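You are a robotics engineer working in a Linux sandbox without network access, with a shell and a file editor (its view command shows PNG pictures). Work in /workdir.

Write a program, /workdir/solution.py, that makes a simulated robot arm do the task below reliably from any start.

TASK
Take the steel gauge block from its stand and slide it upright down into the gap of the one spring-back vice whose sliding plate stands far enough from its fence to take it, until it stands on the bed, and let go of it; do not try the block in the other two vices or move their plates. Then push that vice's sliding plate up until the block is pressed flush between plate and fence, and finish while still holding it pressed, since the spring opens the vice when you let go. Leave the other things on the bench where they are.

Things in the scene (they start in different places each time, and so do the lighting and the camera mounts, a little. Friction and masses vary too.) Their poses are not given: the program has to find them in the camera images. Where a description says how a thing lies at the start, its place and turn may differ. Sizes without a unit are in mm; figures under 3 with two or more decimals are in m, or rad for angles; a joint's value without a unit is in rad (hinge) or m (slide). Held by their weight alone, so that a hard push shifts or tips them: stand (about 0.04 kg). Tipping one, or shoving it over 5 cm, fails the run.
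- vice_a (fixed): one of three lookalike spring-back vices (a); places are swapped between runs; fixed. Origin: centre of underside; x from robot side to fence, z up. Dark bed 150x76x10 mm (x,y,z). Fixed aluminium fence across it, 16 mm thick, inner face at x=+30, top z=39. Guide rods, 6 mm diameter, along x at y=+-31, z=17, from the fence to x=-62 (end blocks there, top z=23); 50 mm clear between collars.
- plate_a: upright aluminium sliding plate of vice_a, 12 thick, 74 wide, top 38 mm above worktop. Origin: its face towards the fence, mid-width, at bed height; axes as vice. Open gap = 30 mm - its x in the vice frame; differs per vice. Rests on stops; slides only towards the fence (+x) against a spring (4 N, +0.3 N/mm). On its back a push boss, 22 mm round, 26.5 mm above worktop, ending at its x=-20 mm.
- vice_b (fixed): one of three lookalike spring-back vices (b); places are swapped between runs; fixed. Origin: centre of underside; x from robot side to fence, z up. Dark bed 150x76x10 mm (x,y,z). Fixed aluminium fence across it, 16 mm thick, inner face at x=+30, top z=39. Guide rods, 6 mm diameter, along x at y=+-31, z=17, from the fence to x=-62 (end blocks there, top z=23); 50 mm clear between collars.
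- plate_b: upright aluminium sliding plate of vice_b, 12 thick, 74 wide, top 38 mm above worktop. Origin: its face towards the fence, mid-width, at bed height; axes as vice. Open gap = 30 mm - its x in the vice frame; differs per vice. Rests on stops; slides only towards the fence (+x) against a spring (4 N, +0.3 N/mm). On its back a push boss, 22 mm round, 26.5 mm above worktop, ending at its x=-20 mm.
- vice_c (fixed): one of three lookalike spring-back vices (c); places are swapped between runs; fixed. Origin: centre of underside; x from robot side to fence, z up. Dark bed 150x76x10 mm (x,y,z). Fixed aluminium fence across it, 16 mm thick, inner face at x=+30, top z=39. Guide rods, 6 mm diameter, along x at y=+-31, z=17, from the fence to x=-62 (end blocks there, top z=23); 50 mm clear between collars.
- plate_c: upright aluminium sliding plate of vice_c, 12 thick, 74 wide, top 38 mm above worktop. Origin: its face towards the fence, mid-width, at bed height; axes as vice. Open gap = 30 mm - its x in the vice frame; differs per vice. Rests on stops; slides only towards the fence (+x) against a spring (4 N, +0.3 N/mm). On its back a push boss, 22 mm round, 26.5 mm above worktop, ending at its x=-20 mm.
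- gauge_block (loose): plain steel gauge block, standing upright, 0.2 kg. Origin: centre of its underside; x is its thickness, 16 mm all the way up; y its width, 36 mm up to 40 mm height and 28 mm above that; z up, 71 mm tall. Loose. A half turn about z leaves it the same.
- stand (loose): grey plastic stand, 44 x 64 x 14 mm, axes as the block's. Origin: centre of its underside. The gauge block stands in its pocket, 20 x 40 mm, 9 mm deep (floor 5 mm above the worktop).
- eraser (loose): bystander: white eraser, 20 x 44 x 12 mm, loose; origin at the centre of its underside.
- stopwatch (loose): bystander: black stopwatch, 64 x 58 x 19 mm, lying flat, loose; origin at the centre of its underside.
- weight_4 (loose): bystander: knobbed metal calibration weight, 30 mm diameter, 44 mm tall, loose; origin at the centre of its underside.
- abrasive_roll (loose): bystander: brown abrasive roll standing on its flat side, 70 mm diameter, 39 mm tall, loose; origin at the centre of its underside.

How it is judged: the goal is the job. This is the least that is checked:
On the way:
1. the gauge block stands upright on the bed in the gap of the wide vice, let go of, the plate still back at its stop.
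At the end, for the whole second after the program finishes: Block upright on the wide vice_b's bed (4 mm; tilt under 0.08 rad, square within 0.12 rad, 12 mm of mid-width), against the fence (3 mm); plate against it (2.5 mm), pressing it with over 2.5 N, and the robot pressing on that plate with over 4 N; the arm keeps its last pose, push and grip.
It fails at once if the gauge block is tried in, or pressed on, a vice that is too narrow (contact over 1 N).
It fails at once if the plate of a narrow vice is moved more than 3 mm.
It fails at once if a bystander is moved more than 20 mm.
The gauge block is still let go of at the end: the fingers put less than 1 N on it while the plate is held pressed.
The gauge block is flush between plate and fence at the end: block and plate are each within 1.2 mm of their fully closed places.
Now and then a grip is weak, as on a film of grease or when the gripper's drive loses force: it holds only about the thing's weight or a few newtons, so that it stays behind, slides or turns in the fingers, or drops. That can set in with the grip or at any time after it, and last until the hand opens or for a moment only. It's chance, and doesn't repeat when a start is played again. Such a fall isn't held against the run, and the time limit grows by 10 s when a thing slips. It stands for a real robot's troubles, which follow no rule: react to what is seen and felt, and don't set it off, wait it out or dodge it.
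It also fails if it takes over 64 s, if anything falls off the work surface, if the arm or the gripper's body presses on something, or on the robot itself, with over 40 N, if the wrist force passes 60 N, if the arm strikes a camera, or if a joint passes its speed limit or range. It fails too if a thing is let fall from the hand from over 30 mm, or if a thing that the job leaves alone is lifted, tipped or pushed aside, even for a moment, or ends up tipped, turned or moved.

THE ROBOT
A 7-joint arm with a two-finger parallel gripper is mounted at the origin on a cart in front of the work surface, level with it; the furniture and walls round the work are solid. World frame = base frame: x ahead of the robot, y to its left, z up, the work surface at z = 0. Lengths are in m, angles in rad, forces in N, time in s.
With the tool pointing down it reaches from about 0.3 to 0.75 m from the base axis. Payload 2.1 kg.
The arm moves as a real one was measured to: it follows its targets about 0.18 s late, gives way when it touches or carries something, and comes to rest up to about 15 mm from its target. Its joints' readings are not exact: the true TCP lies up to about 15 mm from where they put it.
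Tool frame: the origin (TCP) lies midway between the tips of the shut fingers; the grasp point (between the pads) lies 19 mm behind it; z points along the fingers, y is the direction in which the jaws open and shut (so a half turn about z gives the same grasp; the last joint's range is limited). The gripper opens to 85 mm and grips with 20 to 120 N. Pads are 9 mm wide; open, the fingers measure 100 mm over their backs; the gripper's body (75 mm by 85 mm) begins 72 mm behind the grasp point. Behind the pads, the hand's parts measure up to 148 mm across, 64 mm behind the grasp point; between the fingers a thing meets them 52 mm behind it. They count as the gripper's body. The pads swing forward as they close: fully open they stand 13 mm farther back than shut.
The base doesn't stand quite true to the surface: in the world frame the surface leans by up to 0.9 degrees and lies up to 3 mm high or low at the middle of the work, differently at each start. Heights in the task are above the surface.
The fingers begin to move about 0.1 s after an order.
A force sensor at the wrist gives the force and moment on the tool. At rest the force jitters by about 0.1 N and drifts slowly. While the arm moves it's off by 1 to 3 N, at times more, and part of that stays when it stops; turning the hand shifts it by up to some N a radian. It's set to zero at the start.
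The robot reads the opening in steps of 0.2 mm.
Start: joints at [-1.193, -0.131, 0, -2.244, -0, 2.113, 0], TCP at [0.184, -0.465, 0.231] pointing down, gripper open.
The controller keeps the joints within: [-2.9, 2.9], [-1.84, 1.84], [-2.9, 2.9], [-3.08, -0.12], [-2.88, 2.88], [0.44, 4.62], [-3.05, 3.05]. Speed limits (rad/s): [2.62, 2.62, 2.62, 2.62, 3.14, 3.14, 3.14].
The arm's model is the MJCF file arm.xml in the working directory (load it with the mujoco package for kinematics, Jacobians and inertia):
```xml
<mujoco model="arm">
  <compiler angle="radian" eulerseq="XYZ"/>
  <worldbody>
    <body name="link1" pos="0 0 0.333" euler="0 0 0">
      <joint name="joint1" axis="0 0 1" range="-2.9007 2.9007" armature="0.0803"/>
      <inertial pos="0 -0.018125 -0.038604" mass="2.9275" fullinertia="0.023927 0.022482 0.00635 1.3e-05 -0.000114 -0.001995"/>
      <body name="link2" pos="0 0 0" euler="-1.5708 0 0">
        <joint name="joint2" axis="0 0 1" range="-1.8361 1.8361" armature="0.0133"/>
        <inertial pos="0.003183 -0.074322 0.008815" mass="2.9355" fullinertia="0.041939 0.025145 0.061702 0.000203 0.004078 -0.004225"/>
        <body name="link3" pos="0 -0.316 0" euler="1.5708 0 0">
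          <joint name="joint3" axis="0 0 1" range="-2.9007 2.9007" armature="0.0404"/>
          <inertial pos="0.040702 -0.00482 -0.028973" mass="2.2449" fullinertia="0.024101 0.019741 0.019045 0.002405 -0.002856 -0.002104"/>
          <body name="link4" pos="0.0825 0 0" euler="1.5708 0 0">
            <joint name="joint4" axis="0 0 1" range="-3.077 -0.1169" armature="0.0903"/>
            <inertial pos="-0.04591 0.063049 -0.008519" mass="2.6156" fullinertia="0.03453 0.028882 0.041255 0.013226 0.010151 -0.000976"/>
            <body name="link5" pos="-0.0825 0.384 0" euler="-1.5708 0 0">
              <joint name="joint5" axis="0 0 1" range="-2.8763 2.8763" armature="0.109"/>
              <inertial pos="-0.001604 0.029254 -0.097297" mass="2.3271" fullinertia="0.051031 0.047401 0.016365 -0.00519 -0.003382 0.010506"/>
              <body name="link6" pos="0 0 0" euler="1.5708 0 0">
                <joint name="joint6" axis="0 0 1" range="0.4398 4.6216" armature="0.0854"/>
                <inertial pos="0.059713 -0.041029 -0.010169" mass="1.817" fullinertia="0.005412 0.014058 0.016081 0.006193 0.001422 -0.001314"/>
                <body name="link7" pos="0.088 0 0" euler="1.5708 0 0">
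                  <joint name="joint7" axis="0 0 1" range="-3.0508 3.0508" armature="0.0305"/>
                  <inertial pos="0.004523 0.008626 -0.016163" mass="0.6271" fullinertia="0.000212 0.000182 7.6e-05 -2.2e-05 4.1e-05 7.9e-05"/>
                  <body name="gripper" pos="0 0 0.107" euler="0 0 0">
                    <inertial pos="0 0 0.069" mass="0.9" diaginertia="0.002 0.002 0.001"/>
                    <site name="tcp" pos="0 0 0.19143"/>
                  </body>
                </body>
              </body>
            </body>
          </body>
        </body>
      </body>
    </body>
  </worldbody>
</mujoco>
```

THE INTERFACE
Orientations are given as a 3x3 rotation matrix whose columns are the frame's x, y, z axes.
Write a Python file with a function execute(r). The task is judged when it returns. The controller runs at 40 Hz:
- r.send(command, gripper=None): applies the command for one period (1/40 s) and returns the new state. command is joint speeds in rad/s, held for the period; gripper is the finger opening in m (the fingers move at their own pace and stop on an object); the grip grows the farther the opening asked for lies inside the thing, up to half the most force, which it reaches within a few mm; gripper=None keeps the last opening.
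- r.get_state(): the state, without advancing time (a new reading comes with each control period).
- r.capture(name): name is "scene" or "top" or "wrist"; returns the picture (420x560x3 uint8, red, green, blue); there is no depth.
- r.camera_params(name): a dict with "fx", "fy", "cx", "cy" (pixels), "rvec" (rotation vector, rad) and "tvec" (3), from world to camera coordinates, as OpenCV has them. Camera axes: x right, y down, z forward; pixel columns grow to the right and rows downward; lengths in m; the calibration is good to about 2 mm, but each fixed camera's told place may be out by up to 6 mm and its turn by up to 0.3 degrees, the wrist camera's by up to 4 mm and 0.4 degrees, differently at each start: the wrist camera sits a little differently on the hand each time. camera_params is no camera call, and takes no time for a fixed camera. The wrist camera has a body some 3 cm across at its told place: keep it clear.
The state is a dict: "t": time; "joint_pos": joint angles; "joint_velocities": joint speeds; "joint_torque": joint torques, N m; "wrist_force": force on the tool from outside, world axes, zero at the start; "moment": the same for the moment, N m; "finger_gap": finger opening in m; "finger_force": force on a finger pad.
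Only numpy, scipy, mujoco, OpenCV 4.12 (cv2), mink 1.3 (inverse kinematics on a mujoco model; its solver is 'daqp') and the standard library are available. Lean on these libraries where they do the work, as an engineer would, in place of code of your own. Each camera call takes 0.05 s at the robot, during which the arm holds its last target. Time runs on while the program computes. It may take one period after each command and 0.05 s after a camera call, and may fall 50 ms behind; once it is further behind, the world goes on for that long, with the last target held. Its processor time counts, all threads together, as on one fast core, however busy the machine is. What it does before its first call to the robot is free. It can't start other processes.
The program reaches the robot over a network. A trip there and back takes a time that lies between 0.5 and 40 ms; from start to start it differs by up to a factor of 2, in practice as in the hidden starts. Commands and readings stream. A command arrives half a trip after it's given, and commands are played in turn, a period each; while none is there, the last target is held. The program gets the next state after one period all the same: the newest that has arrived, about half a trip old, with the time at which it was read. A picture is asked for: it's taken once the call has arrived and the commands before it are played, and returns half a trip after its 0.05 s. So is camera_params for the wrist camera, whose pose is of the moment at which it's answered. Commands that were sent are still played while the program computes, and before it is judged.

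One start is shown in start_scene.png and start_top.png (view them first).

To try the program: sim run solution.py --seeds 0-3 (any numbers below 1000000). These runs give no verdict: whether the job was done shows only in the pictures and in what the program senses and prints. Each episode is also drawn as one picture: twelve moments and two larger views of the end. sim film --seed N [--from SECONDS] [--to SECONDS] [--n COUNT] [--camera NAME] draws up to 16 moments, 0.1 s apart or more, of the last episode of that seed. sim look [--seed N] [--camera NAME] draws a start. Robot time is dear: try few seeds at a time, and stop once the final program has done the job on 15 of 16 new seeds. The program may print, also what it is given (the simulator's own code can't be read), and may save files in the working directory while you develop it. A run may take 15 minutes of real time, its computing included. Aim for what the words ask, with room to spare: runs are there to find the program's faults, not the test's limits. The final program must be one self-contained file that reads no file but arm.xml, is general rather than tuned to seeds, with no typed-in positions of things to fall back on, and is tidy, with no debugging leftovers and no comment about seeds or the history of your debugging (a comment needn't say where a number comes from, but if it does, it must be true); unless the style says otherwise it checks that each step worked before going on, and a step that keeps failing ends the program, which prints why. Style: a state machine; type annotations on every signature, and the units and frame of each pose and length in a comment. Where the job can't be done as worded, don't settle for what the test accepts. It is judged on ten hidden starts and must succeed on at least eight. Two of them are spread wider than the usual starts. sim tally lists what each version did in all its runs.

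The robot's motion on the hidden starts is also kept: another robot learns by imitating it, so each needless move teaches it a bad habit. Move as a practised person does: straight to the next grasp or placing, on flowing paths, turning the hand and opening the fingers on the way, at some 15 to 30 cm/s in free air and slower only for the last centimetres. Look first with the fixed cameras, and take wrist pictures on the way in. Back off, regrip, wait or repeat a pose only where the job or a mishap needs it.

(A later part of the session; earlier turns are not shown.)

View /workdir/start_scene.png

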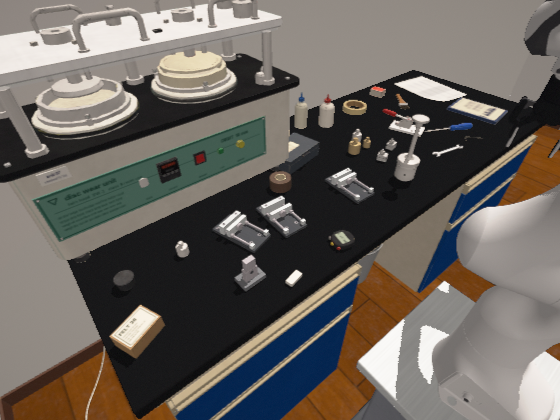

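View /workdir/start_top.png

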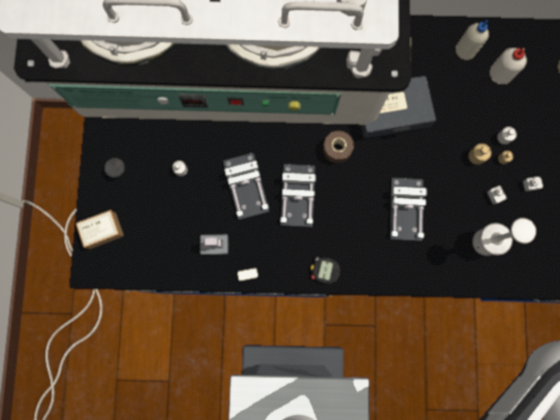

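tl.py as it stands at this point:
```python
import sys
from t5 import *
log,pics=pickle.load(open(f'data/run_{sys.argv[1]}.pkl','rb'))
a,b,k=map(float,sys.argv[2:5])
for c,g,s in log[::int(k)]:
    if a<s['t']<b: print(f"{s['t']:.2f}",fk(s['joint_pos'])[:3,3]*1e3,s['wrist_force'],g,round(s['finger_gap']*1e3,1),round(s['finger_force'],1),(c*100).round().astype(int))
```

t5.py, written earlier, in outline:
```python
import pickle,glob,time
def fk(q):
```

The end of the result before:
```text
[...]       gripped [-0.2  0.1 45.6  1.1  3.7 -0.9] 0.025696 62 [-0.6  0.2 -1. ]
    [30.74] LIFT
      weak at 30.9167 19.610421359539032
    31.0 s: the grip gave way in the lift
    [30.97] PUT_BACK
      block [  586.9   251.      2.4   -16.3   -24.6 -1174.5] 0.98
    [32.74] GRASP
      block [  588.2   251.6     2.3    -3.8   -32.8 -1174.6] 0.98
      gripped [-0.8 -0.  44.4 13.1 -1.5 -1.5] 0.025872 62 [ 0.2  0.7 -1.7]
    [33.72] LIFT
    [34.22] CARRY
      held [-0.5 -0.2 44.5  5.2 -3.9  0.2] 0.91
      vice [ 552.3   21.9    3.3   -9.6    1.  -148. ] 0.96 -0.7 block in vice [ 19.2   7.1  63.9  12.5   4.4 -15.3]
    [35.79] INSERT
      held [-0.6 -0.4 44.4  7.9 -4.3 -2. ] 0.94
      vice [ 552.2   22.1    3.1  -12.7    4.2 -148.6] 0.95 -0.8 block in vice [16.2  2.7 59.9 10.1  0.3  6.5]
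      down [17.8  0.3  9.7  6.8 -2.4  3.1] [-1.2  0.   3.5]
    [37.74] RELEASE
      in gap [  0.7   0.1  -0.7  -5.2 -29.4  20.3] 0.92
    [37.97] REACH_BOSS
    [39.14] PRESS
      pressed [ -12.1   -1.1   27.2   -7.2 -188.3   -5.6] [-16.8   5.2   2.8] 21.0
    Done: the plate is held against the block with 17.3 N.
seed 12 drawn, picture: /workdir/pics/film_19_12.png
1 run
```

```bash
cd /workdir; for s in 14 20 24-25 27; do sim run dev.py --seeds $s | grep -v -e '^ *\[' -e printed; done
```

```text
seed 14: ran (15.46 s, 0.35 s of it while the program computed)
  peaks (forces smoothed over 0.04 s; joint_speed as a share of its limit): {'wrist_N': 17.66, 'joint_speed': 0.3}
    tag 8f2d
    vice support [0.85, 0.85, 0.81, 0.24, 0.24, 0.23, 0.08]
    stand support [0.89, 0.54, 0.44, 0.43]
       gaps [24.2, 11.5, 9.2] [ 517.9 -329.6   -0.2   -0.1   -0.3   90.1] [ 492.4  198.6    5.2    0.3   -0.2 -424.8] 0.95
      block [ 503.9  186.8    5.9  -15.1  -24.1 -408.7] 0.93
      block [ 503.5  188.1    5.5  -12.3  -24.6 -411.3] 0.82
      gripped [-0.2 -0.2 45.3  1.8 -1.3  2.9] 0.025872 61 [ 0.1  0.  -0.3]
      held [-0.1  0.  46.1  1.4 -3.4  8. ] 0.98
      vice [ 519.2 -346.     5.   -24.3   13.6   90.1] 0.91 -0.1 block in vice [ 27.7   6.4  63.8  23.9 -11.8  -9.4]
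      held [-0.2  0.1 45.2  1.9  1.3 12.1] 0.96
      vice [ 519.3 -346.     4.5  -29.1   21.4   89.3] 0.96 -0.4 block in vice [ 18.2   1.2  60.2  11.1 -13.   -1.7]
      down [ 18.3   0.   10.9   4.5 -14.2  -3.3] [-0.5  0.9  3.7]
      in gap [  0.4   0.2   1.7   6.1 -36.7  15.7] 0.84
      pressed [  -9.2   -0.3   27.2    0.9 -195.6   10.3] [-17.2  -4.1   1.7] 21.0
    Done: the plate is held against the block with 17.6 N.
seed 14 drawn, picture: /workdir/pics/film_20_14.png
1 run
seed 20: ran (14.92 s, 0.37 s of it while the program computed)
  peaks (forces smoothed over 0.04 s; joint_speed as a share of its limit): {'wrist_N': 17.97, 'joint_speed': 0.3}
    tag 3ced
    vice support [0.9, 0.82, 0.71, 0.29, 0.22, 0.21, 0.12]
    stand support [0.81, 0.53, 0.43, 0.41]
       gaps [24.2, 11.2, 9.5] [ 500.6 -242.5    0.3   -0.1    0.1  209.4] [482.3 170.3   5.2  -0.5  -0.3 513.9] 0.95
      block [495.1 172.3   4.7 -23.  -26.9 504.9] 0.93
      block [494.5 173.3   4.8 -28.3 -27.8 498. ] 0.9
      gripped [-0.1  0.5 45.3 -5.1 -1.8  7.4] 0.025872 61 [-1.1 -2.4 -0.4]
      held [ 0.8 -0.1 46.3  5.1 -1.9  2.8] 0.93
      vice [ 505.2 -244.4    5.5  -24.     5.9  201.2] 0.93 -0.4 block in vice [26.8  5.  62.6 25.4 -6.4  9.3]
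      held [ 0.5  0.1 45.4  2.1 -0.1  4.1] 0.95
      vice [ 505.1 -244.4    5.5  -29.6   10.5  199.9] 0.93 -0.6 block in vice [18.1  0.8 59.6  8.  -6.2  1.8]
      down [18.4 -0.4  9.1  0.8 -9.2 -0.1] [-0.8  0.3  3.4]
      in gap [  0.7  -0.3  -0.6  -1.2 -46.6  19.8] 0.81
      pressed [  -9.8   -0.4   26.4    1.4 -197.4    8.8] [-16.9  -6.4   1.3] 18.9
    Done: the plate is held against the block with 17.9 N.
seed 20 drawn, picture: /workdir/pics/film_21_20.png
1 run
seed 24: ran (17.19 s, 0.82 s of it while the program computed)
  peaks (forces smoothed over 0.04 s; joint_speed as a share of its limit): {'wrist_N': 39.83, 'joint_speed': 0.32}
    tag 0f11
    vice support [0.97, 0.95, 0.82, 0.34, 0.25, 0.23, 0.19]
    stand support [0.85, 0.53, 0.46, 0.44]
       gaps [24.2, 11.2, 9.2] [ 636.1   26.2   -0.3   -0.1   -0.3 -166.4] [ 501.   328.3    5.1    0.4   -0.1 -744.3] 0.95
      block [ 516.2  315.1    9.5   18.7  -15.7 -740.1] 0.92
      block [ 515.1  316.1   10.8   19.3  -19.2 -755.5] 0.94
      gripped [ 0.9  0.2 45.7  0.9  2.  16. ] 0.025872 62 [-0.1 -0.  -1.1]
      held [ 0.7  0.2 45.9  1.6  8.4 14.1] 0.9
      vice [ 648.7    8.7    6.    -4.   -10.4 -160.9] 0.95 -0.3 block in vice [ -1.2   9.4  64.7   2.3  32.3 -45.3]
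      held [ 0.5  0.3 45.2  1.3  8.7 16.8] 0.93
      vice [ 648.6    8.5    5.5   -6.6  -14.1 -162.5] 0.96 -0.1 block in vice [ 6.3  2.9 62.1  2.2  1.9 -0.1]
      down [12.8 -7.8 35.6  2.8 -6.3  0.2] [19.2 -8.9 11.2]
      held [ -1.4   0.6  43.3   1.  -12.4  10.8] 0.93
    10.1 s: the block stopped short of the bed
      held [ -1.1  -0.   44.7   9.8 -14.4  16.6] 0.92
      vice [ 649.     9.2    6.1   -2.4  -18.9 -161.6] 0.95 -0.0 block in vice [ 9.5  9.9 53.1  9.3  9.5 -8. ]
      held [ 1.4 -0.  46.7  3.8 11.6 19.1] 0.94
      vice [ 647.6    9.1    5.1   -8.9  -12.7 -162.9] 0.92 -0.1 block in vice [ 32.4   7.   67.9   0.6 -73.8   0.1]
    11.3 s: the block is out of line with the gap
      held [ 1.   0.  46.8  2.8  5.4 19.7] 0.94
      vice [ 646.6    8.6    4.    -6.6   -1.8 -162.6] 0.94 -0.3 block in vice [ 26.4  -2.4  71.5  -0.8 -30.4   7.9]
      down [ 26.5  -2.3  71.4  -0.7 -30.6   8. ] [-1.5 -0.3  5.4]
      held [ 1.   0.1 46.9  0.8  5.  19.5] 0.96
    13.0 s: the block stopped short of the bed
      held [ 0.6  0.1 45.7  4.2  7.6 17.9] 0.92
      vice [ 646.9    8.4    4.1   -5.6    3.6 -164.1] 0.92 -0.4 block in vice [17.4 -1.2 75.2  2.5 -8.1  4. ]
      held [ 0.7 -0.1 45.8  7.9  6.7 13.9] 0.96
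      vice [ 646.7    8.6    3.5   -5.8    4.1 -164.1] 0.93 -0.3 block in vice [ 19.2   1.3  75.    3.7 -10.2  -9.2]
      down [ 20.6   1.6  74.5   3.3 -14.5  -7.3] [-2.   1.9  5. ]
      held [ 0.7 -0.1 45.8  8.5  7.  14.3] 0.95
    15.1 s: the block stopped short of the bed
      held [ 0.2 -0.  45.8  7.9  1.4 11.6] 0.93
      vice [ 647.     8.4    3.6   -2.4    7.6 -163.4] 0.94 -0.5 block in vice [15.6  1.4 76.3 -3.6  4.7  8. ]
    Stopped: no success after 4 tries from step INSERT.
seed 25: ran (15.22 s, 0.47 s of it while the program computed)
  peaks (forces smoothed over 0.04 s; joint_speed as a share of its limit): {'wrist_N': 18.19, 'joint_speed': 0.34}
    tag 47f0
    vice support [0.88, 0.76, 0.65, 0.28, 0.22, 0.16, 0.08]
    stand support [0.84, 0.53, 0.5, 0.44]
       gaps [24.0, 10.5, 9.0] [ 531.1 -162.9   -0.3   -0.1    0.1  122.6] [ 610.3  163.2    4.9   -0.1    0.1 -510.9] 0.95
      block [ 624.7  157.     6.   -19.5   -3.2 -503.6] 0.88
      block [ 624.3  158.1    6.3  -14.8   -0.  -499.6] 0.98
      gripped [-0.5  0.4 45.7  3.  -5.1 -3.4] 0.025872 61 [-0.5  0.2  0.1]
      held [ -1.2   0.3  48.1  -2.3 -27.5   9.8] 0.89
      vice [ 539.6 -171.4    5.2  -23.1   20.2  118.6] 0.95 -0.5 block in vice [ 22.4   3.4  62.9  15.8   2.2 -12.8]
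      held [-0.1  0.1 46.9  2.5 -2.  12.9] 0.89
      vice [ 539.7 -171.4    4.8  -28.8   29.   118. ] 0.95 -0.9 block in vice [ 19.1   2.2  59.6  16.3 -32.5   1. ]
      down [ 19.    0.    7.7   9.2 -37.5  -2.9] [-0.7  0.3  3.3]
      in gap [-1.  -0.2 -1.9 -0.4  9.2  2.9] 0.87
      pressed [  -9.6   -0.2   26.7    4.3 -192.7    7.9] [-16.9  -6.    1.3] 22.1
    Done: the plate is held against the block with 17.5 N.
seed 24 drawn, picture: /workdir/pics/film_23_24.png
seed 25 drawn, picture: /workdir/pics/film_23_25.png
2 run
seed 27: ran (14.41 s, 0.35 s of it while the program computed)
  peaks (forces smoothed over 0.04 s; joint_speed as a share of its limit): {'wrist_N': 17.36, 'joint_speed': 0.36}
    tag 3dcb
    vice support [0.98, 0.78, 0.77, 0.26, 0.23, 0.21, 0.11]
    stand support [0.9, 0.5, 0.46, 0.44]
       gaps [24.0, 11.2, 9.5] [ 605.    47.8   -0.    -0.1   -0.4 -119.4] [ 446.6  200.2    5.2    0.6   -0.5 -196.4] 0.96
      block [ 452.4  198.8    9.8    4.8  -24.5 -176.2] 0.78
      block [ 452.   200.1    9.9   11.7  -25.6 -164.7] 0.82
      gripped [ -0.1  -0.4  45.1   6.8  -1.  -12.3] 0.025872 61 [-0.3  1.2 -0.8]
      held [-0.1 -0.3 45.4 11.5  2.8 -5.6] 0.94
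      vice [ 608.1   42.2    5.5   -0.6   -3.3 -115.9] 0.9 -0.4 block in vice [17.9  7.3 67.6 10.2 -2.1  7.9]
      held [-0.1 -0.3 45.4 13.1  3.7 -4.1] 0.94
      vice [ 608.    42.2    5.7   -0.4   -6.  -116.8] 0.92 -0.4 block in vice [17.5  1.9 59.5  5.2  5.2  2.9]
      down [18.5  0.2 10.2  2.   0.4 -0.4] [-0.9 -0.3  4.1]
      in gap [  1.3   0.2   0.7   5.4 -36.6  -4.8] 0.9
      pressed [ -11.1   -1.5   26.9   -6.8 -186.8   -5.1] [-17.    3.6   1.2] 22.8
    Done: the plate is held against the block with 17.3 N.
seed 27 drawn, picture: /workdir/pics/film_24_27.png
1 run
```

View /workdir/pics/film_23_24.png

```bash
cd /workdir; python tl.py 0f11 6.8 10.2 3; python - <<'E'
from t5 import *
d=S[0]
a=cv2.resize(d['top'][0][:140,:460,::-1],None,fx=3,fy=3);b=cv2.resize(d['scene'][0][:290,:460,::-1],None,fx=3,fy=3)
cv2.imwrite('m.png',np.vstack([a,b]))
E
```

View /workdir/m.png

View /workdir/data/fit_47f0.png

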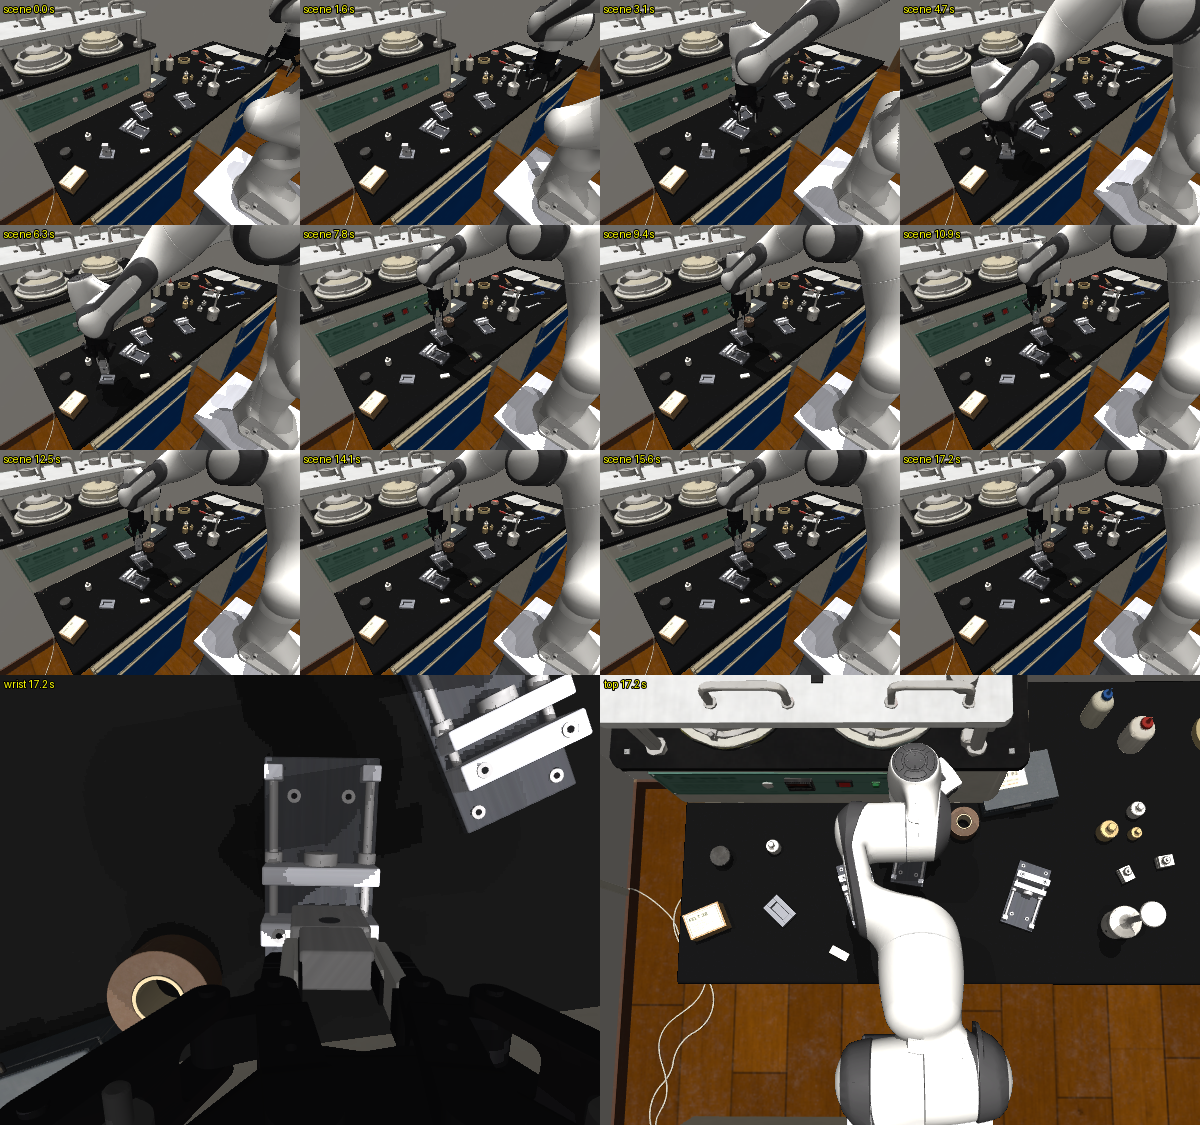

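```text
6.88 [563.9 214.9 118.8] [ 0.5 -1.7 -2.8] 0.016 25.9 61.4 [-49  17   2  27   0 -12 -95]
6.95 [574.1 195.4 118.7] [-0.3 -1.5 -0.4] 0.016 25.9 61.4 [-48  20   3  30  -1 -14 -94]
7.03 [584.4 175.8 118.6] [-0.1  3.3  0.5] 0.016 25.9 61.4 [-48  23   5  35 -11 -16 -89]
7.10 [594.3 156.2 118.6] [-0.5  1.   0.2] 0.016 25.9 61.4 [-47  26   9  41 -26 -17 -83]
7.17 [603.9 137.  118.6] [ 2.8 -3.4 -2.7] 0.016 25.9 61.4 [-46  30   6  46 -17 -19 -85]
7.25 [613.3 118.7 118.6] [-1.6 -0.2 -1.1] 0.016 25.9 61.4 [-43  33  -1  51  -2 -20 -89]
7.33 [622.8 100.8 118.6] [ 0.3  0.9 -4.4] 0.016 25.9 61.4 [-41  35  -1  55  -3 -22 -87]
7.40 [632.5  82.5 118.7] [-0.1 -1.9 -2.2] 0.016 25.9 61.4 [-29  29  -1  48  -6 -20 -75]
7.47 [642.3  63.7 118.7] [-0.4 -1.9 -1.8] 0.016 25.9 61.4 [-18  18  -3  33  -6 -15 -54]
7.55 [651.4  45.8 118.7] [ 2.1 -2.7  0.6] 0.016 25.9 61.4 [-10   7  -4  15  -3  -8 -30]
7.62 [654.7  31.7 118. ] [-15.2  -0.9   2.2] 0.016 25.9 61.4 [ -4  -3  -3  -1  -1   1 -11]
7.70 [650.5  22.9 117. ] [-19.3   0.6  -0.8] 0.016 25.9 61.4 [ 2  3 -2  5  0 19  9]
7.78 [649.1  19.1 116.6] [-24.2   0.8  -1.8] 0.016 25.9 61.4 [-13  17  -2  27   1   3 -18]
7.90 [649.1  17.8 116.5] [-26.5   2.   -2.9] 0.016 25.9 61.4 [-13  15   0  23   1   3 -22]
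7.97 [649.1  17.5 116.5] [-32.8   5.   -1.2] 0.016 25.9 61.4 [ -7 -17   0 -29  -2  32 -18]
8.05 [649.1  17.4 116.6] [-38.9   6.4   0.1] 0.016 25.9 61.4 [ -4 -15   0 -27  -5  32 -18]
8.12 [649.   17.1 116.6] [-38.3   7.2  -0.8] 0.016 25.9 61.4 [ -3 -11  -1 -28  -7  30 -18]
8.20 [649.3  16.3 116.3] [-36.8   6.8  -1.2] 0.016 25.9 61.4 [ -1  -2  -2 -18  -6  24  -9]
8.28 [650.4  14.8 115.4] [-37.4   7.9  -0. ] 0.016 25.9 61.4 [-1 18 -2  4 -1 10  2]
8.35 [651.9  13.1 114.3] [-37.6   7.9   3. ] 0.016 25.9 61.4 [-2 16 -1  5  3  2  6]
8.43 [653.5  12.  113.3] [-36.8   6.4   4.6] 0.016 25.9 61.4 [-3 10  0 -1  4  4  3]
8.55 [654.7   8.4 111.1] [-32.9   6.3   2.6] 0.016 25.9 61.4 [ 6 11  3  6 -1 -8 10]
8.62 [654.8   5.5 109.3] [-32.7   5.8   4. ] 0.016 25.9 61.4 [ 3 15  2  0 -1 12 -1]
8.70 [655.    3.2 107.2] [-33.2   3.6   5.6] 0.016 25.9 61.4 [ 3  9  2  0 -1  8  0]
8.78 [655.3   1.5 104.4] [-33.1   1.8   6.2] 0.016 25.9 61.4 [ 3  7  2  0 -2  5  1]
8.85 [655.6   0.3 101.2] [-33.1   0.3   7.2] 0.016 25.9 61.4 [ 3 12  2  1 -2  7  2]
8.93 [655.7  -0.3  97.6] [-33.9  -0.7   6.6] 0.016 25.9 61.4 [ 2 11  1  1 -2  8  2]
9.00 [655.7  -0.4  93.5] [-25.2  -0.4   3. ] 0.016 25.9 61.4 [ 2  8  1  0 -2  7  2]
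9.07 [656.8  -0.3  87.2] [-5.7 -1.4 13.5] 0.016 25.9 64.2 [ 2  7  0 -2  0  8  8]
9.27 [657.8  -0.3  86.8] [-18.2  -2.9  14.2] 0.016 25.9 66.6 [  4 -50   0 -21   1  -2  13]
9.34 [657.9  -0.3  87. ] [-18.6  -3.1   9. ] 0.016 25.9 66.2 [  3  -9  -1  18   7 -35  -6]
9.42 [657.6  -0.3  87.3] [-17.1  -3.4   2. ] 0.016 25.9 65.2 [ 4 54 -1 19  2 10  4]
9.49 [657.3  -0.2  86.9] [-22.5  -3.4  10.6] 0.016 25.9 65.4 [  3 -38   1  -4   1 -16   5]
9.57 [657.3  -0.2  87.1] [-22.2  -4.    5.5] 0.016 25.9 65.4 [  3 -19   0  -1   2 -12   4]
9.64 [657.3  -0.1  87.3] [-21.5  -4.8   2.1] 0.016 25.9 65.1 [  3 -14   0   1   4 -13   3]
9.72 [657.2  -0.   87.4] [-19.2  -6.   -1.3] 0.016 25.9 64.6 [  3 -12  -1   4   5 -17   3]
9.79 [656.8   0.1  87.6] [-17.1  -5.6  -5.8] 0.016 25.9 63.5 [  4 -12  -1   6   6 -18   3]
9.87 [656.2   0.4  87.8] [-14.9  -5.1  -9.7] 0.016 25.9 63.1 [  3 -15  -1   4   5 -17   3]
9.94 [655.5   1.2  87.9] [-13.9  -4.9 -12.5] 0.016 25.9 62.5 [  3 -21  -1   0   3 -13   4]
10.02 [654.8   1.9  88.1] [-12.7  -5.2 -17.3] 0.016 25.9 61.8 [  2 -27  -1  -4   0 -10   5]
10.09 [654.2   2.8  88.5] [-10.3  -5.9 -22.5] 0.016 25.9 61.5 [  2 -32  -1  -7  -2  -8   4]
10.17 [653.5   3.8  88.9] [ -9.7  -5.4 -27.4] 0.016 25.9 61.5 [ 11 -45   0 -48 -31  28  42]
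```

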